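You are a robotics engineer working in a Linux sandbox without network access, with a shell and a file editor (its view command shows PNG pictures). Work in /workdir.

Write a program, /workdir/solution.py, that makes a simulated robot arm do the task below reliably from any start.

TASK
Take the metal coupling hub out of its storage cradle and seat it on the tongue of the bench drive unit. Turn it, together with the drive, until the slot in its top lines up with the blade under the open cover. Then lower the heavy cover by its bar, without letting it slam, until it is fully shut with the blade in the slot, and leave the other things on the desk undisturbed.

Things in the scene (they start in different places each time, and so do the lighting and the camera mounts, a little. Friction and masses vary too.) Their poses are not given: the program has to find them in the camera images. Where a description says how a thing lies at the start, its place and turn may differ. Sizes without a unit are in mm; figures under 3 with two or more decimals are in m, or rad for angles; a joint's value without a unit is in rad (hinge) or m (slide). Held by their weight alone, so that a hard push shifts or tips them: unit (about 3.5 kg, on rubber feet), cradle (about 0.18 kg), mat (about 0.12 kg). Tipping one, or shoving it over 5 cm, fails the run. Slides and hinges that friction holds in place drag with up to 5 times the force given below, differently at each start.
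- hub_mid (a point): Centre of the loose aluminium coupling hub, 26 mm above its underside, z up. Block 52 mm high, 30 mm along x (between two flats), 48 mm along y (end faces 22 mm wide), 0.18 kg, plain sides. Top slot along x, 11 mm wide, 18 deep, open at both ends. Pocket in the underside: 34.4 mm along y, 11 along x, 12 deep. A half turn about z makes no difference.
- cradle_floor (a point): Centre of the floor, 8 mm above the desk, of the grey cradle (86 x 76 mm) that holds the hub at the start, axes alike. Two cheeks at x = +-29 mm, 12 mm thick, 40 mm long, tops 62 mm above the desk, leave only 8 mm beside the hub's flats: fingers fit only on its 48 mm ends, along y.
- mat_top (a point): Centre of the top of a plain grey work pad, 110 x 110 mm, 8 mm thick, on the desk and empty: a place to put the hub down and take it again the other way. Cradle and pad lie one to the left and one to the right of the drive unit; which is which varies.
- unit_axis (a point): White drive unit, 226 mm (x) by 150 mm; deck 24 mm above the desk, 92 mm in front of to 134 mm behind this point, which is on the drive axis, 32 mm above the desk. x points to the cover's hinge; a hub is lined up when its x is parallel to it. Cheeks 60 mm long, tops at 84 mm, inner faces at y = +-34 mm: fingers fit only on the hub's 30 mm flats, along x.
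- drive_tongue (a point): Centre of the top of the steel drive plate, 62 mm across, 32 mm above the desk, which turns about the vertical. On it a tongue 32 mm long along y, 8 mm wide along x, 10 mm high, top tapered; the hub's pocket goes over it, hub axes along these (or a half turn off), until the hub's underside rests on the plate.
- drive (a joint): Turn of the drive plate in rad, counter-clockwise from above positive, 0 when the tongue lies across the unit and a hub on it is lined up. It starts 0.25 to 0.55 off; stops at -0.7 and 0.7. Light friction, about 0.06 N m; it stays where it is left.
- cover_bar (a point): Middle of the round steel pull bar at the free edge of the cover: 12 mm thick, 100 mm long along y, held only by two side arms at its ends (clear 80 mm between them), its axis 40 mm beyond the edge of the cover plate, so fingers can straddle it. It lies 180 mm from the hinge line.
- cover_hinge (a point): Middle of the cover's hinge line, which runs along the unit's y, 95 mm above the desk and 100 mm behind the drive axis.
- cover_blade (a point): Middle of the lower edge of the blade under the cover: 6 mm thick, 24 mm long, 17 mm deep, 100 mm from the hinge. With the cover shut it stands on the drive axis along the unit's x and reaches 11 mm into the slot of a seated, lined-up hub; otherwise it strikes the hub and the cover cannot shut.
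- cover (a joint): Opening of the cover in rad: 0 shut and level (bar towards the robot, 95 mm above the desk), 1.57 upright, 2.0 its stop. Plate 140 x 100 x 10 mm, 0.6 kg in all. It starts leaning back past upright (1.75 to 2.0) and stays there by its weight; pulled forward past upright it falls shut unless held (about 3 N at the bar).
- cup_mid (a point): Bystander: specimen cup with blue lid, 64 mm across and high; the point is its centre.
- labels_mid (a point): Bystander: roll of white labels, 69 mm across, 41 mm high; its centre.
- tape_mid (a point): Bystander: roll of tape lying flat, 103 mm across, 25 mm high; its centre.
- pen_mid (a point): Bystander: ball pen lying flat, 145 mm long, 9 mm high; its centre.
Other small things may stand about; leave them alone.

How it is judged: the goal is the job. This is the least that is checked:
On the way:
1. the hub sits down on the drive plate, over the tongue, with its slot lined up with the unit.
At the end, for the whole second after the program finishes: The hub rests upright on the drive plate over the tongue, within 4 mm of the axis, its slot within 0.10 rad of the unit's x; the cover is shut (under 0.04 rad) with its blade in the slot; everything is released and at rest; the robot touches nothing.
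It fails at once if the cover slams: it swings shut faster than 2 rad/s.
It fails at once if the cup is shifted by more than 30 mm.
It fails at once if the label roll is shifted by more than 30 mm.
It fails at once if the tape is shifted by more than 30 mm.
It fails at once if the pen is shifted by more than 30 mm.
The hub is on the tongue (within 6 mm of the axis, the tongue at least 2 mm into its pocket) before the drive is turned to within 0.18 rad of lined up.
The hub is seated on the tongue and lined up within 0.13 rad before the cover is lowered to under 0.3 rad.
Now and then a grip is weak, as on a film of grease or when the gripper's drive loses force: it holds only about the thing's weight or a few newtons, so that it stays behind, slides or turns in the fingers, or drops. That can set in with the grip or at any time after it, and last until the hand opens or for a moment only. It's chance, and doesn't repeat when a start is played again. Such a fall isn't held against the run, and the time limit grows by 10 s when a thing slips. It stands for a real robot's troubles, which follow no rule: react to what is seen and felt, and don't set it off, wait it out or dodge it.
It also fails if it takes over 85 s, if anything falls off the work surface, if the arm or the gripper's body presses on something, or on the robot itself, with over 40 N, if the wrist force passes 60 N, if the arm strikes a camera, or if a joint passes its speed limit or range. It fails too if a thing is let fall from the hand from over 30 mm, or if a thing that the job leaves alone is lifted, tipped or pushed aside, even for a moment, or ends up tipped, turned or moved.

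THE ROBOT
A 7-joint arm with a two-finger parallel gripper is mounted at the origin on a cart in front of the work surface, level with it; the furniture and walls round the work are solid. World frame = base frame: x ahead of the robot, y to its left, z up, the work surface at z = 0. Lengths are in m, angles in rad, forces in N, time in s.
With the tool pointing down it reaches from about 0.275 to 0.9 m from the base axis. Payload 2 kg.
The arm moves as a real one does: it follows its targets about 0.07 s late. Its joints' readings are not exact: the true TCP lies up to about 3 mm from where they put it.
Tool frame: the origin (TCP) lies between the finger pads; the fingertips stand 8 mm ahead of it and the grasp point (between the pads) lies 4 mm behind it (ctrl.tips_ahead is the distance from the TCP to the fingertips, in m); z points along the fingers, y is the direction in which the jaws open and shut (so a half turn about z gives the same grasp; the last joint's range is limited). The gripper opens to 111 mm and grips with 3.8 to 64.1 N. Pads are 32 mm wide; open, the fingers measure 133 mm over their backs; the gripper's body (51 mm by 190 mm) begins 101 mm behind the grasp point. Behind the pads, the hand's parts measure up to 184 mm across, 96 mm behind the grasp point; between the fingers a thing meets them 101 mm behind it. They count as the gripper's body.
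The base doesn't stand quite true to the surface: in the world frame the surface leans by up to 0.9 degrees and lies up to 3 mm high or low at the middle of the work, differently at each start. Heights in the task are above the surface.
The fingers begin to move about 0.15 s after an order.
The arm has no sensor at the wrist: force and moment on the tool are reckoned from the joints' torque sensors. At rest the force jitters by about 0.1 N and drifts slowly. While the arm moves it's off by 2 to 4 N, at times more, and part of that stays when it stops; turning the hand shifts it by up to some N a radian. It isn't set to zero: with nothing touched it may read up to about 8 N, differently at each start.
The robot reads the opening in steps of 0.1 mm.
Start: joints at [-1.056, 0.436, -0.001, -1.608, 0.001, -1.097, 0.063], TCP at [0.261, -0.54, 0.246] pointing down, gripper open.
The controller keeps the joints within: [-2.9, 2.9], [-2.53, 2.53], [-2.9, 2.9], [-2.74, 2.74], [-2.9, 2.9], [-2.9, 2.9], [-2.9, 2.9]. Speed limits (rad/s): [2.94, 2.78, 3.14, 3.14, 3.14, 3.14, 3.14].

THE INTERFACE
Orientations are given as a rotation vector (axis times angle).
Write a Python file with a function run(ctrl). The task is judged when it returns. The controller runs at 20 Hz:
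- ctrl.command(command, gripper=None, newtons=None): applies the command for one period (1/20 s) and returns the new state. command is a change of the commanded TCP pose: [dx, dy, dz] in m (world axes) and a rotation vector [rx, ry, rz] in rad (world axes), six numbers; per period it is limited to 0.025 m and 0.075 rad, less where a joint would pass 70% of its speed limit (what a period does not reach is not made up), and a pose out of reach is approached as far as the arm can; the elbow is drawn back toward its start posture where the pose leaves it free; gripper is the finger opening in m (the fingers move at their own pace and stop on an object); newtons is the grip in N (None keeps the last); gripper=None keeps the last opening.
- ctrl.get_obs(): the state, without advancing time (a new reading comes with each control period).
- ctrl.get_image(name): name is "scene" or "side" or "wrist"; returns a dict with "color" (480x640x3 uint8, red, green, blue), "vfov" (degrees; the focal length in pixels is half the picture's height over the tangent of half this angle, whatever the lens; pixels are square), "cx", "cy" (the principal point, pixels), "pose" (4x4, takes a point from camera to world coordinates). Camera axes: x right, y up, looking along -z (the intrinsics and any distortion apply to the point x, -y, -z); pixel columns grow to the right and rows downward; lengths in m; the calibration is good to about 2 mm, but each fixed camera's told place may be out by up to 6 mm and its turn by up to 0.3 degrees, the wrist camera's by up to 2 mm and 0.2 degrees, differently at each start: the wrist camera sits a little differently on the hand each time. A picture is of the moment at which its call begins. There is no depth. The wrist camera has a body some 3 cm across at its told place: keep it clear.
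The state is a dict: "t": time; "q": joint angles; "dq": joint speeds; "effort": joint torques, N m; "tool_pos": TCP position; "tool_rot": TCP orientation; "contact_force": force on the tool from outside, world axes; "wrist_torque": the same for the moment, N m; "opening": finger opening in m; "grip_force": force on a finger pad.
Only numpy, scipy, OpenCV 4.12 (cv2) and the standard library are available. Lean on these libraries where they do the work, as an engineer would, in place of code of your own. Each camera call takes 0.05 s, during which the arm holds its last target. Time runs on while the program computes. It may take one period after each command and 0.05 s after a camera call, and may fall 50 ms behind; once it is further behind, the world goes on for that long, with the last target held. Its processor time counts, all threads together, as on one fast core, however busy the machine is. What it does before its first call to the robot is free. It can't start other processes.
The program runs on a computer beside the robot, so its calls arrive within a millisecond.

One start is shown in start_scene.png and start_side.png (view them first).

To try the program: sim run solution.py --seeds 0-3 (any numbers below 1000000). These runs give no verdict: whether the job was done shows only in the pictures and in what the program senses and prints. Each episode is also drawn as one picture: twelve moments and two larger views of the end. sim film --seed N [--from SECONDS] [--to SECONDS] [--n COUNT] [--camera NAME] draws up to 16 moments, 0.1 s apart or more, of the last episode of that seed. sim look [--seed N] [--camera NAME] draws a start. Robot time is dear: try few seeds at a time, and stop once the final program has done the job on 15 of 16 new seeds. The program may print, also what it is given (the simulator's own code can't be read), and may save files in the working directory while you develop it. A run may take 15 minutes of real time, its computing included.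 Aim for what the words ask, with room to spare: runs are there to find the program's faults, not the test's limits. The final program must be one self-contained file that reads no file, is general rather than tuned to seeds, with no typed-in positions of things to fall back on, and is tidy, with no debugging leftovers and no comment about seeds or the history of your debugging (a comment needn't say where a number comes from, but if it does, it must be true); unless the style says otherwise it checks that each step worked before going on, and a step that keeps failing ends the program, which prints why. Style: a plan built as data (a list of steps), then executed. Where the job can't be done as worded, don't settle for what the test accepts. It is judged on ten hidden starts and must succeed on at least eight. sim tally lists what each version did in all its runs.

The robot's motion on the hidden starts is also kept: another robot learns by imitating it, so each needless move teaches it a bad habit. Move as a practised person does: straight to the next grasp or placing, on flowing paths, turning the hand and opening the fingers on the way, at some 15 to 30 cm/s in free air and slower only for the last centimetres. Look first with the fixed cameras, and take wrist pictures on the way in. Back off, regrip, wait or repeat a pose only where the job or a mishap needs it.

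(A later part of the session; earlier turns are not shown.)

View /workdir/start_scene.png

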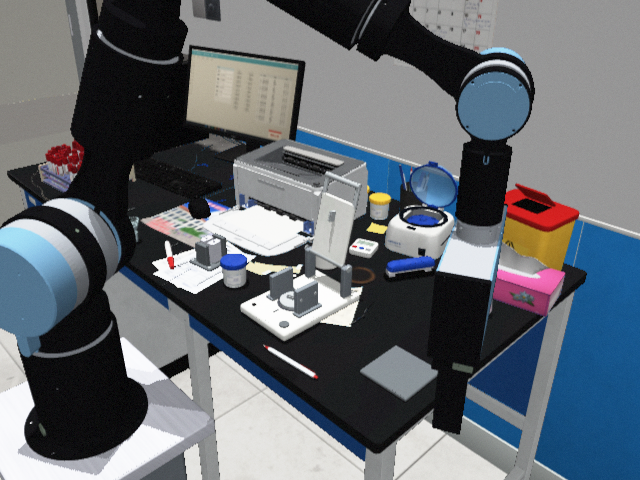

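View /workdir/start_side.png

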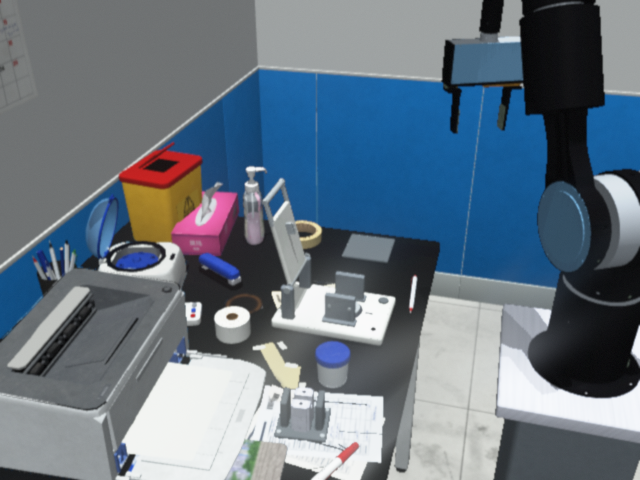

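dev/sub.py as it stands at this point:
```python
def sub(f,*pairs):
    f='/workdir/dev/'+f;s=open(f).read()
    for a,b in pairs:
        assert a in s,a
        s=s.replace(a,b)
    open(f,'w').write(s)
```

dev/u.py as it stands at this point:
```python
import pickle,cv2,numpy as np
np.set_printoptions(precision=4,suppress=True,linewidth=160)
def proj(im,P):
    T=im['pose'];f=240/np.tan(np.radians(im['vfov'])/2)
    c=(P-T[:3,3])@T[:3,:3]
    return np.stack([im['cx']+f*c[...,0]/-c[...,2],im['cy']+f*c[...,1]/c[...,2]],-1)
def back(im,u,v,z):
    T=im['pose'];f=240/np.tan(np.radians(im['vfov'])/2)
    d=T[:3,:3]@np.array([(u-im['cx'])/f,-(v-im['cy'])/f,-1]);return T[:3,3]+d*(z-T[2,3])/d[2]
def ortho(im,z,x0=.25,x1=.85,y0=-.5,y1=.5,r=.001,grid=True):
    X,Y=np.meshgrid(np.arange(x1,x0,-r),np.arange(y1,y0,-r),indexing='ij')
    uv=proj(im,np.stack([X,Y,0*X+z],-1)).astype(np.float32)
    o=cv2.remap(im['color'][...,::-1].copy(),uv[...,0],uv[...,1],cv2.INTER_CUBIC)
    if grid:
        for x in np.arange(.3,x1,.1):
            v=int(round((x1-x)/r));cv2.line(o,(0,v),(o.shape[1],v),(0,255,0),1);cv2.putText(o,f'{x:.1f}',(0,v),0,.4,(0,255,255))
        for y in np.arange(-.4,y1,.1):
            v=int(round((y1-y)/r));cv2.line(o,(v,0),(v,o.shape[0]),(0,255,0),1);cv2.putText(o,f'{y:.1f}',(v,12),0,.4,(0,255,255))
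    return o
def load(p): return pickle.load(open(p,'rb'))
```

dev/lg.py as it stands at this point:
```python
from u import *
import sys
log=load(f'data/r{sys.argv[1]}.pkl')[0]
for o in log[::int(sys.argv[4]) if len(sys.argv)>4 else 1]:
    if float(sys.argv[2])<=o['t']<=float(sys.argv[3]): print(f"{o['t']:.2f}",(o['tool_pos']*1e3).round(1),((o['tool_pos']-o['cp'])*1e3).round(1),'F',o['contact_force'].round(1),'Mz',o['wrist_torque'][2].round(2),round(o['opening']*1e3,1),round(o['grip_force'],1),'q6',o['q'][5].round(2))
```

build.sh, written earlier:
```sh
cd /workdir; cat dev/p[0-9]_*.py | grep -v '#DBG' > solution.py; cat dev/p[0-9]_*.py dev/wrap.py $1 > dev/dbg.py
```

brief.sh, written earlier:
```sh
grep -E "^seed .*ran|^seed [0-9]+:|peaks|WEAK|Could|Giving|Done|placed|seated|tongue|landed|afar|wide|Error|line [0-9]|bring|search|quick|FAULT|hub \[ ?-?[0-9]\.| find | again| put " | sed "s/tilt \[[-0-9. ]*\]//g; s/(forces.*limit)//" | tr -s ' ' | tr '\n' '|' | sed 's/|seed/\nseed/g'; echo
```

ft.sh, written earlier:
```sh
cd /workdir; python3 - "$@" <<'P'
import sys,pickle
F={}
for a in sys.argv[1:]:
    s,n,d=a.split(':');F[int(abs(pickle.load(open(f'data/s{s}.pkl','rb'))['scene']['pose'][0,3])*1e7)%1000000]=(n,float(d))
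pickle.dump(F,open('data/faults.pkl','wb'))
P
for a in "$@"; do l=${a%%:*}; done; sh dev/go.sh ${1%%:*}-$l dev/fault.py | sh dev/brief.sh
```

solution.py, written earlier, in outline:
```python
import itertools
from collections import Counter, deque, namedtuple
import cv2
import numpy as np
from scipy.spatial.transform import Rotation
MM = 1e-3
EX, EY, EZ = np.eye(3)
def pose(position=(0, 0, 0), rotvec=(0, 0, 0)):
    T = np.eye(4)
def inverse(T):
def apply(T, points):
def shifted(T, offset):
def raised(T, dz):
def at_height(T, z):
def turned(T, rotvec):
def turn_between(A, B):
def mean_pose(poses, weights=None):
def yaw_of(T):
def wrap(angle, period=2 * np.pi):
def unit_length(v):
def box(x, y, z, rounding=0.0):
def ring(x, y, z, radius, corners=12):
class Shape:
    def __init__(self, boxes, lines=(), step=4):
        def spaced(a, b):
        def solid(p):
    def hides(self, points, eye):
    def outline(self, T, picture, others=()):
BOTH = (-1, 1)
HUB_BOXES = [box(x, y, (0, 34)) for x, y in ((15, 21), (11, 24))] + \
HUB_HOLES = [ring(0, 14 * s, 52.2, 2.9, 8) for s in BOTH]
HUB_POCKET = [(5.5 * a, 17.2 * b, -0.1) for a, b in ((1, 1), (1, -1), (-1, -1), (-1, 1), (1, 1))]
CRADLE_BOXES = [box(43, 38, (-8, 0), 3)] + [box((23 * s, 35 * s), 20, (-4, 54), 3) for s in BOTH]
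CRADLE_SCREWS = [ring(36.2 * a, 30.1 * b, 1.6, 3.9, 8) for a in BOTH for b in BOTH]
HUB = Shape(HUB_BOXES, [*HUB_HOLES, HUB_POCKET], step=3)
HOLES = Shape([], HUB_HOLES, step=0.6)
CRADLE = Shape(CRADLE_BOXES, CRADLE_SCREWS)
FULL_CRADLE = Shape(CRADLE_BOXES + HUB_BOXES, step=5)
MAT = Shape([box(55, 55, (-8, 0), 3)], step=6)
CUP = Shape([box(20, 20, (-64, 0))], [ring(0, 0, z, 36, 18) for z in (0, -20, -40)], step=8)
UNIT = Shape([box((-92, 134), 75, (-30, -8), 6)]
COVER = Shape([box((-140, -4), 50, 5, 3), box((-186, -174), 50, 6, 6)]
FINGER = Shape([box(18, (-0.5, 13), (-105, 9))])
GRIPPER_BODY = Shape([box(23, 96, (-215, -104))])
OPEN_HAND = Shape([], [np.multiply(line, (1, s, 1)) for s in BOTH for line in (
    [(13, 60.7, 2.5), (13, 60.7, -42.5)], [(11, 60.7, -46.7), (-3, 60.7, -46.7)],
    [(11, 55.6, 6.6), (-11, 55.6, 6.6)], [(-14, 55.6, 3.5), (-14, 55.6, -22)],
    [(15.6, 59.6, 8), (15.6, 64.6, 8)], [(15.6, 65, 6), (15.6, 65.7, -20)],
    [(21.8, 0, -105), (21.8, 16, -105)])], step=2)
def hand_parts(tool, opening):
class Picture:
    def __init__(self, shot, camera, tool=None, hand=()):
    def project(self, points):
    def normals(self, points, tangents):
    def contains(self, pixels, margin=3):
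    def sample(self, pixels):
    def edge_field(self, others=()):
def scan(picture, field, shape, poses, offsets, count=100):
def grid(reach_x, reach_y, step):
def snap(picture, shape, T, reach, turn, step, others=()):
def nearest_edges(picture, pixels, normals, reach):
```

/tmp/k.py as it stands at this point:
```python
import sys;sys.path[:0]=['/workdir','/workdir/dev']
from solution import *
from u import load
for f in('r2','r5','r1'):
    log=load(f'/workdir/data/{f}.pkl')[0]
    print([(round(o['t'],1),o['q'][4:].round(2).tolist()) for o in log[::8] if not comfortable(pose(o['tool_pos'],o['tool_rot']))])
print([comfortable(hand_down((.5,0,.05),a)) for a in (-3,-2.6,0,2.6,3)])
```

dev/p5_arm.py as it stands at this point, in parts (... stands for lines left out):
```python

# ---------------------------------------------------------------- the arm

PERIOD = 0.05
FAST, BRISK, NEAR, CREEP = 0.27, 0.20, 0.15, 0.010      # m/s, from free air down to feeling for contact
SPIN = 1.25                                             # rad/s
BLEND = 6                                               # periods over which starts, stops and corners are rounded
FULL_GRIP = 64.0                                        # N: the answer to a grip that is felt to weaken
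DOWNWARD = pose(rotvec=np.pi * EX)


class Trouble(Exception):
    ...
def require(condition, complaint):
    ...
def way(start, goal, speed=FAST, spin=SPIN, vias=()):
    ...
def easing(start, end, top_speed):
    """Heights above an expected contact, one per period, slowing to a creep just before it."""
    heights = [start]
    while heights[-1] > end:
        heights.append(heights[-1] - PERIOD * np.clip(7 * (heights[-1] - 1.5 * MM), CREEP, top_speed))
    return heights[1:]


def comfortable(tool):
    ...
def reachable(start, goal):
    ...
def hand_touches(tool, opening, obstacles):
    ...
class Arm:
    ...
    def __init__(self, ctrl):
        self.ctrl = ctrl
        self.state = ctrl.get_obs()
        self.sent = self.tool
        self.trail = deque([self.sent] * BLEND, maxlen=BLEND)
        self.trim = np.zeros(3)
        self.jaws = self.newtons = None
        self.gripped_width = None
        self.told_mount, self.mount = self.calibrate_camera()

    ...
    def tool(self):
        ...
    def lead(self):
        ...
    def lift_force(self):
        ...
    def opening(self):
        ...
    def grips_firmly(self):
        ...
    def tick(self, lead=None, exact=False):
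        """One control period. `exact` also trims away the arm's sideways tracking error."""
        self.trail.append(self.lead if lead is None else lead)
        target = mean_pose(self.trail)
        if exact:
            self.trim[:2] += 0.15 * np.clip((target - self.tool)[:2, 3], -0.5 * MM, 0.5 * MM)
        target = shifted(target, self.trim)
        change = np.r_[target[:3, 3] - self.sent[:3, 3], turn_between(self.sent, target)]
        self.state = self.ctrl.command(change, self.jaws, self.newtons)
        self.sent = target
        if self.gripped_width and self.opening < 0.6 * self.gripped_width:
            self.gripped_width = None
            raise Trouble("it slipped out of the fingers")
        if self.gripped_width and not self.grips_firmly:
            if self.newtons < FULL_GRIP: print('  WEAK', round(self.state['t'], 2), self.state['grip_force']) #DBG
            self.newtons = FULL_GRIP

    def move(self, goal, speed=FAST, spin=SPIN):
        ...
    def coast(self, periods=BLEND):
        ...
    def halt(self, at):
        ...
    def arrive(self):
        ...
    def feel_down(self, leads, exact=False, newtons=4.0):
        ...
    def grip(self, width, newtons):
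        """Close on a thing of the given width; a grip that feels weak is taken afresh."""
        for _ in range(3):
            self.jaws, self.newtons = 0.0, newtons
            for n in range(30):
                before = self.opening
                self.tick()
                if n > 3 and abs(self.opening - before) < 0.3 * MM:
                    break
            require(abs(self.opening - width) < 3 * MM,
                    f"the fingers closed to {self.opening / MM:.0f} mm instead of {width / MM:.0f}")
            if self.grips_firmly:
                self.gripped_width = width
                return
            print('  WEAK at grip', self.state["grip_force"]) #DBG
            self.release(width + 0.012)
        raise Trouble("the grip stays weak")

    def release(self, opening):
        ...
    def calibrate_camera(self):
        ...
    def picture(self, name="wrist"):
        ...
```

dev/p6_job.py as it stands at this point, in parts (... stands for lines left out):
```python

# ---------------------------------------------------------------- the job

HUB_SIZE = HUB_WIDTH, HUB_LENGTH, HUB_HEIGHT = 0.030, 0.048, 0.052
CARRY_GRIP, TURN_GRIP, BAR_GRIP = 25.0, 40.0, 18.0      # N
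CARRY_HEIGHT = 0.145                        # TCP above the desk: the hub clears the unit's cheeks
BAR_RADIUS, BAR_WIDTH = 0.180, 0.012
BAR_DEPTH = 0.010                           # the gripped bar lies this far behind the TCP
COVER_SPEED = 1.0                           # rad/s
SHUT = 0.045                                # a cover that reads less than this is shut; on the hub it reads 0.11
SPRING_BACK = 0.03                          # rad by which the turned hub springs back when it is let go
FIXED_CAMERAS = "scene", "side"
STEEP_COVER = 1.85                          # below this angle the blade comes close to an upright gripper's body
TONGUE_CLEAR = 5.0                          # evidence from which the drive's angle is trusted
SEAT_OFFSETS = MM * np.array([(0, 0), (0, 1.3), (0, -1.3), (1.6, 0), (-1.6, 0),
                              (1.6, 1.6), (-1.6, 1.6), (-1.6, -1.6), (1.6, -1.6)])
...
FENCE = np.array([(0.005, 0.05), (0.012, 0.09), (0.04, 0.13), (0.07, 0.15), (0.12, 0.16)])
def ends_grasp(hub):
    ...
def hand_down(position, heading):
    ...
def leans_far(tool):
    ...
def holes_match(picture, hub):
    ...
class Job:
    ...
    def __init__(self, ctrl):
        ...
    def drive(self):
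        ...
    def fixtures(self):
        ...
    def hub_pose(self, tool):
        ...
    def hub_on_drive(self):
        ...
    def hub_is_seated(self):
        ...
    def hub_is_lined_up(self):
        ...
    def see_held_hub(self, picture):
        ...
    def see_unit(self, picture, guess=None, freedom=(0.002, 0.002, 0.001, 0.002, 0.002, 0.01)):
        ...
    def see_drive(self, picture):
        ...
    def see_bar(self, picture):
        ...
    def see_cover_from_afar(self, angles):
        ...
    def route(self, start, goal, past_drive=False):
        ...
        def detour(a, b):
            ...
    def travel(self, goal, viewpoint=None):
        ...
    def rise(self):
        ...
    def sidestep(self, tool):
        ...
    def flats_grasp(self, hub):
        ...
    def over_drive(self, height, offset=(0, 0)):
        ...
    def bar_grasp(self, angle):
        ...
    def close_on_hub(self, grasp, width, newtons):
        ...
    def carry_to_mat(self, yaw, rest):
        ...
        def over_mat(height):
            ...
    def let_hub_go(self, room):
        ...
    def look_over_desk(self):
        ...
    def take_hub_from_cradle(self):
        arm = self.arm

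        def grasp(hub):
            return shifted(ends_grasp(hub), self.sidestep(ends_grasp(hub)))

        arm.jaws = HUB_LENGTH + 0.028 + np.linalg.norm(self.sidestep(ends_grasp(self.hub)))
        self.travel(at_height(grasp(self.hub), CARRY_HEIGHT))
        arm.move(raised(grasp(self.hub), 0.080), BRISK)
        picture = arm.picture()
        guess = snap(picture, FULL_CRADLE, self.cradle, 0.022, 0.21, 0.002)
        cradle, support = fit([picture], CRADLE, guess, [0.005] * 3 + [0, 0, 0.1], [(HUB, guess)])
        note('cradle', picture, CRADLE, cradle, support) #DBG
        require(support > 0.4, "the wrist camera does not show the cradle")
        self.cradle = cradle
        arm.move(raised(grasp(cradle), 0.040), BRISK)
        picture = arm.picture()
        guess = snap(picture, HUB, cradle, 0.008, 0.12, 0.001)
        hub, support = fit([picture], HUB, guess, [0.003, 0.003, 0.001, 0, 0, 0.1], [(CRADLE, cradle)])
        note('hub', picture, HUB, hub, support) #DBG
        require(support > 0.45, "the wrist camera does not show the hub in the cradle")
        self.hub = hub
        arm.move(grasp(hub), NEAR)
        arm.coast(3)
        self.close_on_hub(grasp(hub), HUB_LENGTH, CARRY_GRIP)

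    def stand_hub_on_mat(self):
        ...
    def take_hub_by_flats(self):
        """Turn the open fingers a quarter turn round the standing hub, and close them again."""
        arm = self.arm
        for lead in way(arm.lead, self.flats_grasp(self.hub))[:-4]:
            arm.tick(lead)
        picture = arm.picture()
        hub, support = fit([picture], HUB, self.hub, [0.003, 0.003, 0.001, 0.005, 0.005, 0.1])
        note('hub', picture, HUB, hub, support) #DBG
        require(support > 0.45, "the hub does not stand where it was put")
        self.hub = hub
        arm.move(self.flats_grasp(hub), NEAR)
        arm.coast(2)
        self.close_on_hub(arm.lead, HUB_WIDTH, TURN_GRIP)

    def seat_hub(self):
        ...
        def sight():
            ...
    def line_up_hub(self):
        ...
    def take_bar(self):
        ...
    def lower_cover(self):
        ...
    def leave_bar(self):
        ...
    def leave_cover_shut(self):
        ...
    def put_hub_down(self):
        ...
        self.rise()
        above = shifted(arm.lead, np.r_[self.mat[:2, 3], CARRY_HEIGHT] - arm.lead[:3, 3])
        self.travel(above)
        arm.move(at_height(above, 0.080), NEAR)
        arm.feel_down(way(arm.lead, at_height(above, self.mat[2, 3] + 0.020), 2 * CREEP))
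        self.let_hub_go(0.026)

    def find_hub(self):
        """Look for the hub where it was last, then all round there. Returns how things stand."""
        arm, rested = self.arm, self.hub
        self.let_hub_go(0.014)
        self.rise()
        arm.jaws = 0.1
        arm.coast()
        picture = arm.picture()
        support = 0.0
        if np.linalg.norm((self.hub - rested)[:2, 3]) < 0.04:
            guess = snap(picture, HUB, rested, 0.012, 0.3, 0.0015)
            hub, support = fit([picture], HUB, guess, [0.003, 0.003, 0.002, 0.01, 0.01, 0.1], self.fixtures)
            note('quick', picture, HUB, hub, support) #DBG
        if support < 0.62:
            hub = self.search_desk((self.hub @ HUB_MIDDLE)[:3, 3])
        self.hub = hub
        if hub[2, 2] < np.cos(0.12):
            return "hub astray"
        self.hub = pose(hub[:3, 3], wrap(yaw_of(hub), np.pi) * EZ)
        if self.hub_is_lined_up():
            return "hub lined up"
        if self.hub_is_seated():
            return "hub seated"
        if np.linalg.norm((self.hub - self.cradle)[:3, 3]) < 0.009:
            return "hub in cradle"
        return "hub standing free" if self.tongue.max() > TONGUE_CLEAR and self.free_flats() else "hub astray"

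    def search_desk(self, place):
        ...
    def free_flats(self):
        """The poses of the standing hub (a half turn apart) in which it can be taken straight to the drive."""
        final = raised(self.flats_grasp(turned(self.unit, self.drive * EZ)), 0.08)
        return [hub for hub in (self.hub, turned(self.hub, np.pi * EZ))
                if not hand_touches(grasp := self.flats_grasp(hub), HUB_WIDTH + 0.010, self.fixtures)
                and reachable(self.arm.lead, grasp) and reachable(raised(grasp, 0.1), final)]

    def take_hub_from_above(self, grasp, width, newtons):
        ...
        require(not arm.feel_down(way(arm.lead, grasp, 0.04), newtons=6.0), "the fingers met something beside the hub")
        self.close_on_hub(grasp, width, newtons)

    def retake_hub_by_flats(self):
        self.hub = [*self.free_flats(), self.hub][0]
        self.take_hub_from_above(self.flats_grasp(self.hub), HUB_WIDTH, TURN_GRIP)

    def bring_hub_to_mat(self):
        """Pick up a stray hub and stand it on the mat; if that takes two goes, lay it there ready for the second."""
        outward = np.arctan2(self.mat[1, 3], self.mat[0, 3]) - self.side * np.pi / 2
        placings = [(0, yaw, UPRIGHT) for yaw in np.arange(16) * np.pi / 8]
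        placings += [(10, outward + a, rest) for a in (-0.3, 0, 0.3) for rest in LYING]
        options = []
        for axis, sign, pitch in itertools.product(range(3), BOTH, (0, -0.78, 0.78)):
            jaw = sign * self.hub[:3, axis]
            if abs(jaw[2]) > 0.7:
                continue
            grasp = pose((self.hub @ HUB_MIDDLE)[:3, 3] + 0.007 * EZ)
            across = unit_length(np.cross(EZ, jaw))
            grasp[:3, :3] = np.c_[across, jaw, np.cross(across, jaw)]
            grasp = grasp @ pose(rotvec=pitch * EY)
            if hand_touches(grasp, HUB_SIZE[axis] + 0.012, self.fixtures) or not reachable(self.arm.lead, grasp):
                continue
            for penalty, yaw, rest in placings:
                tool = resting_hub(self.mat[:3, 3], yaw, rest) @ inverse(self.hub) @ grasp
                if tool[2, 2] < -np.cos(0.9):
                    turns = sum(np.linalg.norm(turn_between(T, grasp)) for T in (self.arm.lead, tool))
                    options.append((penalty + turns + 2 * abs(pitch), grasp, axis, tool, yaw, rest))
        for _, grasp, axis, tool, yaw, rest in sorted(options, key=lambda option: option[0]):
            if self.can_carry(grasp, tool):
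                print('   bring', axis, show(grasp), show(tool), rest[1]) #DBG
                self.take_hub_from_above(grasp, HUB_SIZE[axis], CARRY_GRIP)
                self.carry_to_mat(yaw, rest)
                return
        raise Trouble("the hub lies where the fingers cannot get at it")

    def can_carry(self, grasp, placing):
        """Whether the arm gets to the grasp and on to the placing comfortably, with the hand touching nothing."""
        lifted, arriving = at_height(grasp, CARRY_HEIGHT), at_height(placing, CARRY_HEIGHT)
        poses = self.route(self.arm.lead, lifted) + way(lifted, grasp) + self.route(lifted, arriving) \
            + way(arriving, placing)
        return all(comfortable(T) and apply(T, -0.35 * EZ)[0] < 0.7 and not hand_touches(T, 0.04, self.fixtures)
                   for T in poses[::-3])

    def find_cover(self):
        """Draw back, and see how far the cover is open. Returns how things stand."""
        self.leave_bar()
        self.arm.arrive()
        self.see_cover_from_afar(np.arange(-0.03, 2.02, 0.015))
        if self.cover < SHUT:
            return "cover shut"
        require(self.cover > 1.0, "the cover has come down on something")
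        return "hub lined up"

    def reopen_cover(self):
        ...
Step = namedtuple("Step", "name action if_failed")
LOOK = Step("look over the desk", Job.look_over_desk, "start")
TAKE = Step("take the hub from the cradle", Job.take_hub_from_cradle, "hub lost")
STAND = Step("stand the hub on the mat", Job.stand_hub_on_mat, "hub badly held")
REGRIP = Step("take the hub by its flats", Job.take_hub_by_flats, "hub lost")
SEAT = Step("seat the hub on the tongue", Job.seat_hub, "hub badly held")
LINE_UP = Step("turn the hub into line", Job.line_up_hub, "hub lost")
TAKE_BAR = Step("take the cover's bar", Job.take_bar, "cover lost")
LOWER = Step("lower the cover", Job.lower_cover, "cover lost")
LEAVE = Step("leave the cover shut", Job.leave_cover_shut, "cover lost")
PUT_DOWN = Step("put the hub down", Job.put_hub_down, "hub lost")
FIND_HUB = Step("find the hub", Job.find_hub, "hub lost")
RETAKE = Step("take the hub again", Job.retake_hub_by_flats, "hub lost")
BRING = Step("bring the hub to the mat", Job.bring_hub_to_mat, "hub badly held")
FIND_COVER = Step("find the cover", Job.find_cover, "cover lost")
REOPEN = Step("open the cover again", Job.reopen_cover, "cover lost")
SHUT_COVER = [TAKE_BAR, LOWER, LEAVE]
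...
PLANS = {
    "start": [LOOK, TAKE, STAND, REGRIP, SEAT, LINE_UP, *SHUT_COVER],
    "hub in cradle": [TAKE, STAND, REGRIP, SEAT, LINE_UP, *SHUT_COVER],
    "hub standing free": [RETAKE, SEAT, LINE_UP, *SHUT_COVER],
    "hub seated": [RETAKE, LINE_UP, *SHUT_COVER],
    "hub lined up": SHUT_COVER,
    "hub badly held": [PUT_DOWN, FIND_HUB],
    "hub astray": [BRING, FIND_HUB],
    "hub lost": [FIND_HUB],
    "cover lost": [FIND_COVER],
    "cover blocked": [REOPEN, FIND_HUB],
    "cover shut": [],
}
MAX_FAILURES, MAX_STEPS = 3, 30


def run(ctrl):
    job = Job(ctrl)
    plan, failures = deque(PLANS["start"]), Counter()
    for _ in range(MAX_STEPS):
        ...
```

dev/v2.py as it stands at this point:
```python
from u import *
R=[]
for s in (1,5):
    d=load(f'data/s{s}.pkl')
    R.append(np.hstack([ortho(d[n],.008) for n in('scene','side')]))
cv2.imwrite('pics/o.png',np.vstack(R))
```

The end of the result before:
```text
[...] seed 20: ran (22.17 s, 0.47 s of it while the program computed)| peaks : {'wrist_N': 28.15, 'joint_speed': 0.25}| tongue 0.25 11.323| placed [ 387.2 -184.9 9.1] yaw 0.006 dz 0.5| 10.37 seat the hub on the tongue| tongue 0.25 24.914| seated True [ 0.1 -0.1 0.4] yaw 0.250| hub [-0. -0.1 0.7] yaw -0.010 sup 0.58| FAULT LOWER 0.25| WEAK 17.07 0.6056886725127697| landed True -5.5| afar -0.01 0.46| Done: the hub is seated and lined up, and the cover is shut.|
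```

```bash
cd /workdir; python3 - <<'E'
import sys;sys.path.insert(0,'/workdir/dev')
from sub import sub
sub('p5_arm.py',("""self.opening < 0.6 * self.gripped_width:
            self.gripped_width = None
""","""self.opening < self.gripped_width - 3.5 * MM:
            self.jaws, self.gripped_width = self.gripped_width + 0.012, None
            self.halt(at_height(mean_pose(self.trail), self.tool[2, 3]))
"""))
s=open('dev/p6_job.py').read()
i=s.index("    def bring_hub_to_mat");j=s.index("    def find_cover(")
s=s[:i]+'''    def passable(self, start, goal, opening):
        """Whether the hand gets from above one pose down to another comfortably, touching nothing."""
        above = at_height(goal, CARRY_HEIGHT)
        poses = self.route(at_height(start, CARRY_HEIGHT), above) + way(above, goal)
        return all(comfortable(T) and apply(T, -0.35 * EZ)[0] < BACK_OF_DESK
                   and not hand_touches(T, opening, self.fixtures) for T in poses[::-3])

    def transfers(self, start, hub, placings):
        """Workable ways to pick the hub up and put it on the mat in one of the placings, simplest first."""
        for pitch, axis, sign in itertools.product((0, -0.78, 0.78), range(3), BOTH):
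            jaw, width = sign * hub[:3, axis], HUB_SIZE[axis]
            if abs(jaw[2]) > 0.7:
                continue
            grasp, across = pose((hub @ HUB_MIDDLE)[:3, 3] + 0.007 * EZ), unit_length(np.cross(EZ, jaw))
            grasp[:3, :3] = np.c_[across, jaw, np.cross(across, jaw)]
            grasp = grasp @ pose(rotvec=pitch * EY)
            ends = [(resting_hub(self.mat[:3, 3], *placing) @ inverse(hub) @ grasp, placing) for placing in placings]
            ends = [(tool, placing) for tool, placing in ends if tool[2, 2] < -np.cos(0.9) and comfortable(tool)]
            if ends and comfortable(grasp) and self.passable(start, grasp, width + 0.012):
                for tool, placing in sorted(ends, key=lambda end: np.linalg.norm(turn_between(grasp, end[0]))):
                    if self.passable(grasp, tool, width):
                        yield grasp, width, placing

    def plan_transfer(self):
        """A transfer that stands the hub on the mat, or else one that lays it there so that the next will."""
        yaws = np.arange(16) * np.pi / 8
        standing, lying = list(itertools.product(yaws, [UPRIGHT])), list(itertools.product(yaws[::2], LYING))
        over_mat = hand_down(self.mat[:3, 3], yaw_of(self.unit))
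        preparing = (transfer for transfer in self.transfers(self.arm.lead, self.hub, lying)
                     if any(self.transfers(over_mat, resting_hub(self.mat[:3, 3], *transfer[2]), standing)))
        return next(itertools.chain(self.transfers(self.arm.lead, self.hub, standing), preparing), None)

    def bring_hub_to_mat(self):
        transfer = self.plan_transfer()
        require(transfer, "the hub lies where the fingers cannot get at it")
        grasp, width, placing = transfer
        print('   bring', width, show(grasp), round(placing[0], 2), placing[1][1]) #DBG
        self.take_hub_from_above(grasp, width, CARRY_GRIP)
        self.carry_to_mat(*placing)

'''+s[j:]
s=s.replace("COVER_SPEED = ","BACK_OF_DESK = 0.72                         # a leaning wrist stays in front of the tall things behind this x\nCOVER_SPEED = ",1)
s=s.replace('''                if not hand_touches(grasp := self.flats_grasp(hub), HUB_WIDTH + 0.010, self.fixtures)
                and reachable(self.arm.lead, grasp) and reachable(raised(grasp, 0.1), final)]''','''                if not hand_touches(self.flats_grasp(hub), HUB_WIDTH + 0.010, self.fixtures)
                and reachable(self.arm.lead, self.flats_grasp(hub)) and reachable(self.flats_grasp(hub), final)]''')
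open('dev/p6_job.py','w').write(s)
E
sh dev/build.sh; cat > dev/t4.py <<'E'
import sys,os,time,pickle,types;sys.path[:0]=['/workdir','/workdir/dev']
from solution import *
from u import load
if not os.path.exists('data/layouts.pkl'):
    L=[]
    for s in range(40):
        d=load(f'data/s{s}.pkl');P=[Picture(d[n],d[n]['pose'],None,hand_parts(pose(d['obs']['tool_pos'],d['obs']['tool_rot']),.111)) for n in FIXED_CAMERAS]
        L.append((*survey(P)[:4],pose(find_cup(P))))
    pickle.dump(L,open('data/layouts.pkl','wb'));print([l[4][:2,3].round(2).tolist() for l in L])
L=load('data/layouts.pkl');rng=np.random.default_rng(0);C=Counter();tm=[]
for s,l in enumerate(L):
    j=Job.__new__(Job);j.unit,j.cover,j.cradle,j.mat,j.cup=l;j.side=-np.sign(apply(inverse(j.unit),j.mat[:3,3])[1])
    j.arm=types.SimpleNamespace(lead=hand_down(j.mat[:3,3]+[-.04,0,.15],yaw_of(j.unit)));o=''
    for yaw,rest in [(a,LYING[k%4]) for k,a in enumerate(np.arange(8)*np.pi/4+.2)]+[(.3,UPSIDE_DOWN),(1.3,UPSIDE_DOWN)]:
        j.hub=resting_hub(j.mat[:3,3],yaw,rest);t=time.time();r=j.plan_transfer();tm.append(time.time()-t)
        o+='-' if r is None else '1' if r[2][1] is UPRIGHT else '2'
    print(s,o,end=' | ')
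print(np.mean(tm),max(tm))
E
python3 dev/t4.py; cat > dev/pk.py <<'E'
from u import *
import sys
for s in sys.argv[1:]:
    log=load(f'data/r{s}.pkl')[0];F=np.array([o['contact_force'] for o in log]);F-=np.median(F,0);n=np.linalg.norm(F,axis=1)
    print(s,[(round(log[i]['t'],1),round(log[i]['opening']*1e3),F[i].round(0).astype(int).tolist()) for i in range(len(n)) if n[i]>13 and n[i]==n[max(i-5,0):i+6].max()])
E
python3 dev/pk.py 6 7 8 9 10 11 12 13 17 18 20
```

```text
[[0.39, 0.09], [0.38, 0.08], [0.37, 0.07], [0.38, 0.08], [0.4, 0.08], [0.38, 0.06], [0.37, 0.08], [0.44, -0.09], [0.36, 0.12], [0.37, 0.12], [0.37, 0.05], [0.36, 0.09], [0.37, -0.06], [0.38, 0.02], [0.36, 0.07], [0.4, 0.08], [0.36, 0.14], [0.37, 0.16], [0.36, 0.04], [0.36, 0.12], [0.36, 0.12], [0.37, 0.06], [0.38, 0.04], [0.41, -0.07], [0.34, 0.09], [0.36, 0.09], [0.4, 0.08], [0.41, 0.16], [0.36, 0.02], [0.38, 0.1], [0.36, 0.18], [0.36, 0.1], [0.38, 0.08], [0.37, 0.1], [0.37, 0.01], [0.48, 0.16], [0.52, 0.0], [0.38, 0.09], [0.38, 0.09], [0.36, 0.07]]
0 2111222122 | 1 1111221122 | 2 1111221222 | 3 ---------- | 4 ---------- | 5 2212211222 | 6 1212111122 | 7 1112222222 | 8 1212111122 | 9 1212211122 | 10 1111221122 | 11 1112111122 | 12 1112222222 | 13 ---------- | 14 2212111122 | 15 11222111-2 | 16 2112222222 | 17 21122112-- | 18 2212211122 | 19 ---------- | 20 ---------- | 21 2212211122 | 22 22122111-- | 23 2111221222 | 24 1111221122 | 25 1112221222 | 26 1212111122 | 27 2111222122 | 28 1111221222 | 29 21122122-- | 30 1122111122 | 31 1112221122 | 32 1212111122 | 33 1111221122 | 34 1212111122 | 35 1212211122 | 36 ---------- | 37 2112222222 | 38 2212111122 | 39 22222111-- | 0.12769531667232514 0.7299392223358154
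6 [(7.8, 48, [1, 6, 23]), (13.0, 30, [-2, -2, 15])]
7 [(7.2, 48, [-6, 1, 24]), (12.2, 30, [-2, 0, 25]), (13.3, 30, [-1, -2, 16]), (18.9, 11, [-2, 4, 23])]
8 [(14.1, 30, [-3, 6, 15]), (20.3, 12, [-5, -4, 27])]
9 [(9.1, 48, [3, 6, 23]), (20.7, 12, [-7, -7, 22])]
10 [(7.1, 48, [-4, -3, 21]), (12.3, 30, [-2, 1, 18]), (13.4, 30, [-2, 2, 14]), (18.8, 12, [-6, 6, 27])]
11 [(9.0, 48, [-2, 3, 28]), (20.4, 12, [-5, -2, 20])]
12 [(7.5, 48, [-2, -1, 20]), (12.5, 30, [-3, 2, 25]), (19.1, 12, [-7, 8, 23])]
13 [(6.5, 48, [-4, -3, 30]), (11.7, 30, [-3, 2, 18]), (18.4, 11, [-5, 9, 24])]
17 [(8.4, 48, [-3, 5, 25]), (12.8, 25, [-8, 3, 59]), (27.4, 12, [-4, 2, 27])]
18 [(23.5, 12, [-5, 11, 35])]
20 [(8.4, 48, [-4, 10, 33]), (13.5, 30, [-1, 2, 14]), (20.1, 10, [2, 4, 26])]
```

```bash
cd /workdir; python3 - <<'E'
import sys;sys.path.insert(0,'/workdir/dev')
from sub import sub
sub('p6_job.py',("(0, -0.78, 0.78)","(0, -0.65, 0.65, -0.92, 0.92)"),("-np.cos(0.9) and","-np.cos(1.0) and"))
E
sh dev/build.sh; python3 dev/t4.py; python3 - <<'E'
import sys;sys.path[:0]=['/workdir','/workdir/dev']
from u import *
log=load('data/drops/a16.pkl')[0]
for o in log[::5]:
    if 17<o['t']<25: print(round(o['t'],1),o['q'].round(2),((o['tool_pos']-o['cp'])*1e3).round(0))
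E
python3 dev/lg.py 20 7.7 8.6; python3 dev/lg.py 18 22.9 23.7
```

```text
0 1111221122 | 1 1111221122 | 2 2111221122 | 3 1111221122 | 4 1111221222 | 5 2212111122 | 6 1112111122 | 7 1111221222 | 8 1112111122 | 9 1112211122 | 10 1111221122 | 11 1112111122 | 12 1111221222 | 13 1111221222 | 14 1212111122 | 15 1122111122 | 16 1111221222 | 17 2112111222 | 18 2212111122 | 19 1112211122 | 20 1112211122 | 21 2112211122 | 22 2212211122 | 23 1111221222 | 24 1111221122 | 25 2111221122 | 26 1212111122 | 27 1111221122 | 28 2111221222 | 29 21112122-- | 30 1112111122 | 31 1111221122 | 32 1212111122 | 33 1111221122 | 34 1212211122 | 35 2212211122 | 36 1111221122 | 37 1111222122 | 38 1212211122 | 39 22221111-- | 0.07457399487495422 0.6932270526885986
17.5 [ 0.24  0.11 -0.05 -1.91  0.   -1.12  0.23] [-0. -2.  3.]
17.7 [ 0.28  0.15 -0.02 -1.91 -0.07 -1.12  0.16] [-1. -6.  7.]
18.0 [ 0.36  0.2   0.03 -1.93 -0.2  -1.12  0.05] [-1. -4.  5.]
18.2 [ 0.43  0.24  0.06 -1.95 -0.33 -1.11 -0.05] [-1. -4.  5.]
18.5 [ 0.51  0.28  0.08 -2.   -0.47 -1.08 -0.15] [-1. -4.  5.]
18.7 [ 0.59  0.32  0.09 -2.05 -0.61 -1.04 -0.25] [-1. -4.  5.]
19.0 [ 0.67  0.36  0.09 -2.12 -0.76 -0.99 -0.34] [-1. -3.  5.]
19.2 [ 0.74  0.4   0.07 -2.2  -0.93 -0.93 -0.41] [-1. -3.  5.]
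19.5 [ 0.8   0.43  0.04 -2.27 -1.14 -0.85 -0.47] [-1. -2.  5.]
19.7 [ 0.83  0.47 -0.   -2.35 -1.38 -0.78 -0.49] [-1. -0. 10.]
20.0 [ 0.83  0.56 -0.03 -2.38 -1.56 -0.74 -0.35] [-0.  2. 10.]
20.2 [ 0.83  0.61 -0.03 -2.38 -1.62 -0.74 -0.28] [-1. -0. -2.]
20.5 [ 0.82  0.61 -0.03 -2.38 -1.63 -0.74 -0.27] [1. 0. 4.]
20.7 [ 0.81  0.63 -0.03 -2.38 -1.66 -0.75 -0.24] [ 0. -0.  3.]
21.0 [ 0.81  0.66 -0.02 -2.38 -1.69 -0.75 -0.21] [ 0. -1.  3.]
21.2 [ 0.8   0.68 -0.01 -2.39 -1.71 -0.76 -0.17] [ 0. -0.  3.]
21.5 [ 0.78  0.7   0.   -2.39 -1.74 -0.77 -0.14] [ 0. -0.  3.]
21.7 [ 0.77  0.72  0.01 -2.39 -1.76 -0.78 -0.11] [-0. -1.  1.]
22.0 [ 0.76  0.72  0.02 -2.39 -1.77 -0.79 -0.11] [-0. -1.  0.]
22.2 [ 0.76  0.72  0.03 -2.39 -1.76 -0.79 -0.12] [-0. -0. -5.]
22.5 [ 0.76  0.63  0.03 -2.39 -1.66 -0.78 -0.25] [ -1.  -3. -17.]
22.7 [ 0.78  0.48  0.04 -2.38 -1.47 -0.76 -0.46] [-1. -0. -6.]
23.0 [ 0.69  0.37  0.05 -2.32 -1.19 -0.63 -0.69] [-1.  1.  2.]
23.2 [ 0.49  0.31  0.13 -2.26 -0.76 -0.51 -1.02] [-2. -1.  1.]
23.5 [ 0.21  0.28  0.29 -2.2  -0.26 -0.51 -1.42] [-1.  0.  2.]
23.7 [-0.07  0.29  0.41 -2.14  0.18 -0.58 -1.77] [-0. -1.  3.]
24.0 [-0.28  0.35  0.45 -2.1   0.5  -0.69 -2.  ] [-0. -1.  2.]
24.2 [-0.41  0.45  0.46 -2.08  0.7  -0.77 -2.13] [ 1. -3. 10.]
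24.5 [-0.41  0.55  0.45 -2.09  0.76 -0.72 -2.22] [-1. -0.  5.]
24.8 [-0.4   0.52  0.42 -2.08  0.76 -0.76 -2.2 ] [ -2.  -1. -15.]
7.72 [ 385.  -185.3   56.7] [-0.7 -0.3  5.7] F [-1.6 -4.2 -1.8] Mz 0.06 47.9 24.9 q6 -0.48
7.77 [ 384.9 -185.1   52.4] [-0.8 -0.1  4.2] F [-1.2 -4.3 -1.5] Mz 0.07 47.9 24.9 q6 -0.47
7.82 [ 385.1 -185.2   49. ] [-0.6 -0.2  2.7] F [-0.5 -4.1 -1.3] Mz 0.08 47.9 24.9 q6 -0.46
7.87 [ 385.4 -185.3   46.8] [-0.3 -0.3  1.7] F [-0.4 -4.3 -1.3] Mz 0.11 47.9 24.9 q6 -0.46
7.92 [ 385.6 -185.5   45.5] [-0.1 -0.5  1.3] F [-0.2 -4.7 -1.3] Mz 0.13 47.9 24.9 q6 -0.45
7.97 [ 385.8 -185.7   44.9] [ 0.1 -0.7  1.3] F [-0.5 -4.8 -1.2] Mz 0.12 47.9 24.9 q6 -0.45
8.02 [ 386.1 -185.7   44.6] [ 0.4 -0.7  1.6] F [-0.4 -4.6 -1. ] Mz 0.12 47.9 24.9 q6 -0.45
8.07 [ 386.3 -185.7   44.4] [ 0.6 -0.7  1.9] F [-0.5 -4.5 -0.9] Mz 0.11 47.9 24.9 q6 -0.45
8.12 [ 386.5 -185.7   44.1] [ 0.8 -0.7  2.1] F [-0.4 -4.4 -0.9] Mz 0.13 47.9 24.9 q6 -0.45
8.17 [ 386.5 -185.6   43.7] [ 0.8 -0.6  2.2] F [-0.1 -4.4 -0.8] Mz 0.14 47.9 24.9 q6 -0.44
8.22 [ 386.5 -185.5   43.1] [ 0.8 -0.5  2.1] F [-0.4 -4.5 -0.9] Mz 0.11 47.9 24.9 q6 -0.44
8.27 [ 386.4 -185.4   42.4] [ 0.7 -0.4  1.9] F [-0.6 -4.6 -0.9] Mz 0.1 47.9 24.9 q6 -0.44
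8.32 [ 386.2 -185.4   41.8] [ 0.5 -0.4  1.8] F [-3.5 -3.9 20.6] Mz 0.14 47.9 24.9 q6 -0.44
8.37 [ 386.1 -185.4   41.7] [ 0.4 -0.4 -0.1] F [-1.8  0.3 33.3] Mz 0.17 47.9 24.9 q6 -0.44
8.42 [ 386.2 -185.5   41.9] [ 0.5 -0.5  0.1] F [-0.4 -5.1 -1.1] Mz 0.1 47.9 24.9 q6 -0.44
8.47 [ 386.2 -185.6   42.1] [ 0.5 -0.6  0.3] F [-0.7 -5.  -1.1] Mz 0.1 47.9 24.9 q6 -0.44
8.52 [ 386.1 -185.6   42.1] [ 0.4 -0.6  0.3] F [-0.9 -4.7  0.6] Mz 0.1 54.2 0.0 q6 -0.44
8.57 [ 386.1 -185.6   42.1] [ 0.4 -0.6  0.2] F [-0.8 -4.6  0.5] Mz 0.1 65.3 0.0 q6 -0.44
22.94 [ 413.1 -102.3  100. ] [0.7 0.5 5.7] F [ 4.1 -1.8  0.9] Mz 1.54 11.6 18.0 q6 -0.31
22.99 [ 412.9 -102.3   96.5] [0.6 0.5 4.7] F [ 4.3 -1.5  1.3] Mz 1.54 11.6 18.0 q6 -0.3
23.04 [ 412.7 -102.3   93.7] [0.5 0.5 3.7] F [ 4.6 -1.7  0.8] Mz 1.6 11.6 18.0 q6 -0.29
23.09 [ 412.7 -102.2   91.5] [0.5 0.5 2.8] F [ 5.2 -0.9  0.3] Mz 1.56 11.6 18.0 q6 -0.29
23.14 [ 412.7 -102.2   90. ] [0.5 0.5 2.1] F [ 4.7 -1.2  0.3] Mz 1.58 11.6 18.0 q6 -0.28
23.19 [ 412.7 -102.2   89.1] [0.5 0.5 1.9] F [ 4.4 -1.6  0.3] Mz 1.55 11.6 18.0 q6 -0.28
23.24 [ 412.7 -102.2   88.5] [0.5 0.5 1.9] F [ 3.9 -2.9  0.1] Mz 1.45 11.6 18.0 q6 -0.28
23.29 [ 412.7 -102.2   88.1] [0.5 0.6 1.9] F [ 3.5 -4.1  0.3] Mz 1.38 11.6 18.0 q6 -0.28
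23.34 [ 412.7 -102.2   87.7] [0.5 0.6 2. ] F [ 2.7 -5.2  0.4] Mz 1.31 11.6 18.0 q6 -0.27
23.39 [ 412.7 -102.2   87.2] [0.5 0.6 2. ] F [ 3.4 -3.6  0.2] Mz 1.35 11.6 18.0 q6 -0.27
23.44 [ 412.7 -102.2   86.6] [0.5 0.6 1.9] F [ 3.1 -2.2  3.8] Mz 1.46 11.6 18.0 q6 -0.27
23.49 [ 412.7 -102.3   86.1] [0.5 0.5 1.9] F [-1.5  2.2 29.2] Mz 1.55 11.6 18.0 q6 -0.27
23.54 [ 412.7 -102.4   85.9] [ 0.5  0.4 -0.2] F [-3.4  5.  35.2] Mz 1.62 11.6 18.0 q6 -0.27
23.59 [ 412.7 -102.4   86.2] [0.5 0.4 0.1] F [ 2.8  2.5 11.7] Mz 1.58 11.6 18.0 q6 -0.27
23.64 [ 412.7 -102.3   86.4] [0.5 0.4 0.3] F [ 5.7 -0.2 -2. ] Mz 1.45 11.6 18.0 q6 -0.27
23.69 [ 412.3 -102.7   86.4] [0.1 0.1 0.4] F [ 2.8 -6.4  0.4] Mz 1.19 17.8 0.0 q6 -0.27
```

```bash
cd /workdir; python3 - <<'E'
import sys;sys.path.insert(0,'/workdir/dev')
from sub import sub
sub('p5_arm.py',
("FAST, BRISK, NEAR, CREEP = 0.27, 0.20, 0.15, 0.010      # m/s, from free air down to feeling for contact","FAST, BRISK, NEAR = 0.27, 0.20, 0.15                    # m/s, from free air to close by things\nPROBE, CREEP = 0.020, 0.008                             # m/s, where contact may come and where it is due"),
("        self.jaws = self.newtons = None\n","        self.jaws = self.newtons = self.usual_newtons = None\n"),
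("""        if self.gripped_width and not self.grips_firmly:
            if self.newtons < FULL_GRIP: print(""","""        if self.gripped_width:
            if self.newtons < FULL_GRIP and not self.grips_firmly: print("""),
("            self.newtons = FULL_GRIP\n","            self.newtons = self.usual_newtons if self.grips_firmly else FULL_GRIP\n"),
("self.jaws, self.newtons = 0.0, newtons","self.jaws, self.newtons, self.usual_newtons = 0.0, newtons, newtons"),
("(heights[-1] - 1.5 * MM)","(heights[-1] - 1.7 * MM)"))
s=open('dev/p6_job.py').read()
def rep(a,b,new):
    global s
    i=s.index(a);j=s.index(b,i) if b else len(s);s=s[:i]+new+s[j:]
s=s.replace("2 * CREEP","PROBE").replace("25.0, 40.0, 18.0","16.0, 30.0, 12.0")
rep("    def find_hub(","        self.hub = hub\n        if hub[2, 2]",'''    def find_hub(self):
        """Look for the hub right under where it was last, then all round there. Returns how things stand."""
        arm = self.arm
        fell = self.held is not None
        self.hub, self.held = self.hub_pose(arm.tool), None
        if not arm.jaws:
            arm.release(arm.opening + 0.012)
        self.rise()
        arm.jaws = 0.1
        arm.coast()
        support = 0.0
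        base = min((self.unit, self.mat, self.cradle), key=lambda T: np.linalg.norm((T - self.hub)[:2, 3]))
        if np.linalg.norm((base - self.hub)[:2, 3]) < 0.04:
            picture = arm.picture()
            guess = snap(picture, HUB, at_height(self.hub, base[2, 3]) if fell else self.hub, 0.015, 0.3, 0.0015)
            hub, support = fit([picture], HUB, guess, [0.003, 0.003, 0.001, 0.006, 0.006, 0.1], self.fixtures)
            support *= holes_match(picture, hub)
            note('quick', picture, HUB, hub, support) #DBG
        if support < 0.55:
            hub = self.search_desk((self.hub @ HUB_MIDDLE)[:3, 3])
''')
rep("MAX_FAILURES, MAX_STEPS",None,'''MAX_FAILURES, MAX_TRIES = 3, 6              # of any one step


def run(ctrl):
    job = Job(ctrl)
    plan, tries, failures = deque(PLANS["start"]), Counter(), Counter()
    while plan:
        step = plan.popleft()
        tries[step] += 1
        if tries[step] > MAX_TRIES:
            print(f"Giving up: had to {step.name} {MAX_TRIES} times without getting on.")
            return
        print(f"{ctrl.get_obs()['t']:.2f} {step.name}"); ctrl.step, ctrl.job = step, job #DBG
        try:
            situation = step.action(job)
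        except Trouble as trouble:
            print(f"Could not {step.name}: {trouble}.")
            failures[step] += 1
            if failures[step] == MAX_FAILURES:
                print(f"Giving up: that step has failed {MAX_FAILURES} times.")
                return
            situation = step.if_failed
            if situation == "hub badly held" and not job.arm.gripped_width:
                situation = "hub lost"
        if situation:
            plan = deque(PLANS[situation])
    print("Done: the hub is seated and lined up, and the cover is shut.")
''')
open('dev/p6_job.py','w').write(s)
E
sed -i 's/|landed|/|landed|angle|/; s/placed|seated|tongue/placed|seated/' dev/brief.sh
sh dev/ft.sh 19:STAND:1.2;  sh dev/ft.sh 29:SEAT:0.5:0.04 30:STAND:1.9 31:LOWER:1.0:0.0; for s in 19 29 30 ; do cp data/r$s.pkl data/drops/b$s.pkl; done; python3 dev/pk.py 19 29 30 31; grep drawn /tmp/out.txt
```

```text
seed 19: ran (55.0 s, 2.6 s of it while the program computed)| peaks : {'wrist_N': 25.55, 'joint_speed': 0.49}| FAULT STAND 1.2| WEAK 6.34 0.0| Could not stand the hub on the mat: it slipped out of the fingers.| 6.54 find the hub| search [ 443. -195.1 24.3] yaw -2.414 sup 0.86| search [ 443. -195.1 24.3] yaw -2.414 sup 0.86| 9.27 bring the hub to the mat| bring 0.048 [ 462. -178. 26.3] yaw 0.731 0.79 0.015| again [ 441.9 -196.9 23.9] yaw -2.417 sup 0.73| placed [ 366.9 -249.4 19.6] yaw -0.642 dz 1.6| 15.07 find the hub| quick [ 367.3 -249. 21. ] yaw -0.815 sup 0.74| 15.88 bring the hub to the mat| bring 0.048 [ 385.7 -230.6 28. ] yaw 0.785 0.79 0.015| again [ 366.9 -248.7 20.5] yaw 0.267 sup 0.73| placed [ 364.9 -248.8 20.3] yaw 2.911 dz 3.2| 20.49 find the hub| quick [ 365.6 -248.2 21.7] yaw -0.489 sup 0.0| search [ 366.2 -248.3 21.8] yaw -1.821 sup 0.76| search [ 366.2 -248.3 21.8] yaw -1.821 sup 0.76| 24.18 bring the hub to the mat| bring 0.048 [ 384.6 -229.9 28.6] yaw -2.358 0.79 0.026| again [ 364.6 -248.2 20.8] yaw 1.543 sup 0.66| placed [ 383.6 -236.8 5.8] yaw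 0.786 dz -1.9| 36.08 find the hub| quick [ 385. -236.6 6.3] yaw 0.791 sup 0.85| 36.88 take the hub again| again [ 383.8 -233.9 5.8] yaw -2.353 sup 0.69| seated True [ 0. -0. 1.8] yaw 0.370| hub [ 0.2 -0.2 0.4] yaw 0.014 sup 0.78| angle 2.01| landed True 1.4| afar -0.01 0.48| Done: the hub is seated and lined up, and the cover is shut.|
seed 29: ran (53.06 s, 1.51 s of it while the program computed)| peaks : {'wrist_N': 15.73, 'joint_speed': 0.49}| placed [529.4 117.7 6.7] yaw -0.091 dz 1.8| FAULT SEAT 0.5| WEAK 9.65 0.0| Could not seat the hub on the tongue: it slipped out of the fingers.| 9.70 find the hub| quick [517.3 73.5 4.9] yaw -0.008 sup 0.0| search [476.4 46.6 0.9] yaw 2.229 sup 0.82| search [476.4 46.6 0.9] yaw 2.229 sup 0.82| 13.36 bring the hub to the mat| bring 0.03 [476.4 46.6 33.9] yaw 0.658 5.5 0.026| again [474.8 47.4 -0.3] yaw -0.917 sup 0.78| placed [526.6 117.7 5.8] yaw -0.785 dz 1.5| 20.66 find the hub| quick [525.4 118.6 6.2] yaw -0.782 sup 0.66| 21.41 bring the hub to the mat| bring 0.03 [525.4 118.6 39.2] yaw -2.353 5.5 0.026| again [527.9 117.1 6.6] yaw -0.779 sup 0.81| placed [529.7 117.7 6.5] yaw -0.785 dz 2.3| 30.86 find the hub| quick [529.5 118.1 7. ] yaw -0.783 sup 0.8| 31.61 bring the hub to the mat| bring 0.03 [529.5 118.1 40. ] yaw -2.354 5.5 0.026| again [529.8 117.6 7. ] yaw -0.784 sup 0.82| placed [530. 117.5 6.4] yaw -0.785 dz 2.2| 36.06 find the hub| quick [529.3 118. 6.9] yaw -0.782 sup 0.8| 36.81 bring the hub to the mat| bring 0.03 [529.3 118. 39.9] yaw -2.353 5.5 0.026| again [529.6 117.4 7. ] yaw -0.784 sup 0.82| placed [530. 117.4 6.6] yaw -0.785 dz 2.3| 41.31 find the hub| quick [529.5 118.1 7. ] yaw -0.781 sup 0.8| 42.06 bring the hub to the mat| bring 0.03 [529.5 118.1 40. ] yaw -2.352 5.5 0.026| again [529.9 117.6 7. ] yaw -0.782 sup 0.82| placed [530. 117.4 6.6] yaw -0.785 dz 2.3| 46.51 find the hub| quick [529.6 118.1 7.1] yaw -0.781 sup 0.8| 47.26 bring the hub to the mat| bring 0.03 [529.6 118.1 40.1] yaw -2.352 5.5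 0.026| again [529.9 117.5 7. ] yaw -0.782 sup 0.82| placed [530. 117.3 6.6] yaw -0.785 dz 2.3| Giving up: had to find the hub 6 times without getting on.
seed 30: ran (41.3 s, 2.55 s of it while the program computed)| peaks : {'wrist_N': 18.16, 'joint_speed': 0.37}| FAULT STAND 1.9| WEAK 7.13 0.0| Could not stand the hub on the mat: it slipped out of the fingers.| 7.43 find the hub| search [ 455.3 -167.1 15.2] yaw -0.123 sup 0.78| search [ 455.3 -167.1 15.2] yaw -0.123 sup 0.78| 10.30 bring the hub to the mat| bring 0.048 [ 481.1 -164.4 23. ] yaw 0.100 1.18 0.026| again [ 454.9 -167.3 14.2] yaw 0.292 sup 0.77| placed [ 406.4 -309.6 9.6] yaw 1.178 dz 1.6| 20.80 find the hub| quick [ 412. -297.4 9.7] yaw 1.161 sup 0.0| search [ 406.6 -309.2 8.8] yaw 1.184 sup 0.84| search [ 406.6 -309.2 8.8] yaw 1.184 sup 0.84| 25.85 take the hub again| again [ 407.7 -308.4 8.2] yaw -1.959 sup 0.86| seated True [0.2 0. 0.9] yaw 0.480| hub [0.4 0.1 0.9] yaw 0.017 sup 0.88| angle 1.91| landed True 4.3| afar 0.0 0.52| Done: the hub is seated and lined up, and the cover is shut.
seed 31: ran (20.96 s, 0.61 s of it while the program computed)| peaks : {'wrist_N': 15.98, 'joint_speed': 0.38}| placed [469.7 222.9 9.2] yaw -0.012 dz 0.5| seated True [ 0.1 -0. 0.4] yaw 0.340| hub [-0. 0.1 1.1] yaw -0.011 sup 0.86| angle 1.748| FAULT LOWER 1.0| landed True 1.6| afar -0.01 0.5| Done: the hub is seated and lined up, and the cover is shut.|
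19 [(14.9, 48, [-4, 0, 29]), (52.8, 12, [-4, 7, 19])]
29 [(6.9, 48, [-10, 8, 15]), (18.3, 30, [-12, 3, -3]), (20.5, 30, [-11, 4, 9]), (30.7, 30, [-1, -1, 13]), (41.2, 30, [-2, 0, 15]), (46.4, 30, [-2, -1, 15]), (51.6, 30, [-1, 1, 16])]
30 [(33.1, 30, [0, 1, 15]), (39.1, 12, [-1, -2, 22])]
31 [(7.5, 48, [-6, 0, 20]), (13.0, 30, [-2, 3, 15]), (13.8, 30, [-1, 5, 17]), (18.8, 12, [-3, 6, 16])]
seed 29 drawn, picture: /workdir/pics/film_69_29.png
seed 30 drawn, picture: /workdir/pics/film_69_30.png
seed 31 drawn, picture: /workdir/pics/film_69_31.png
```

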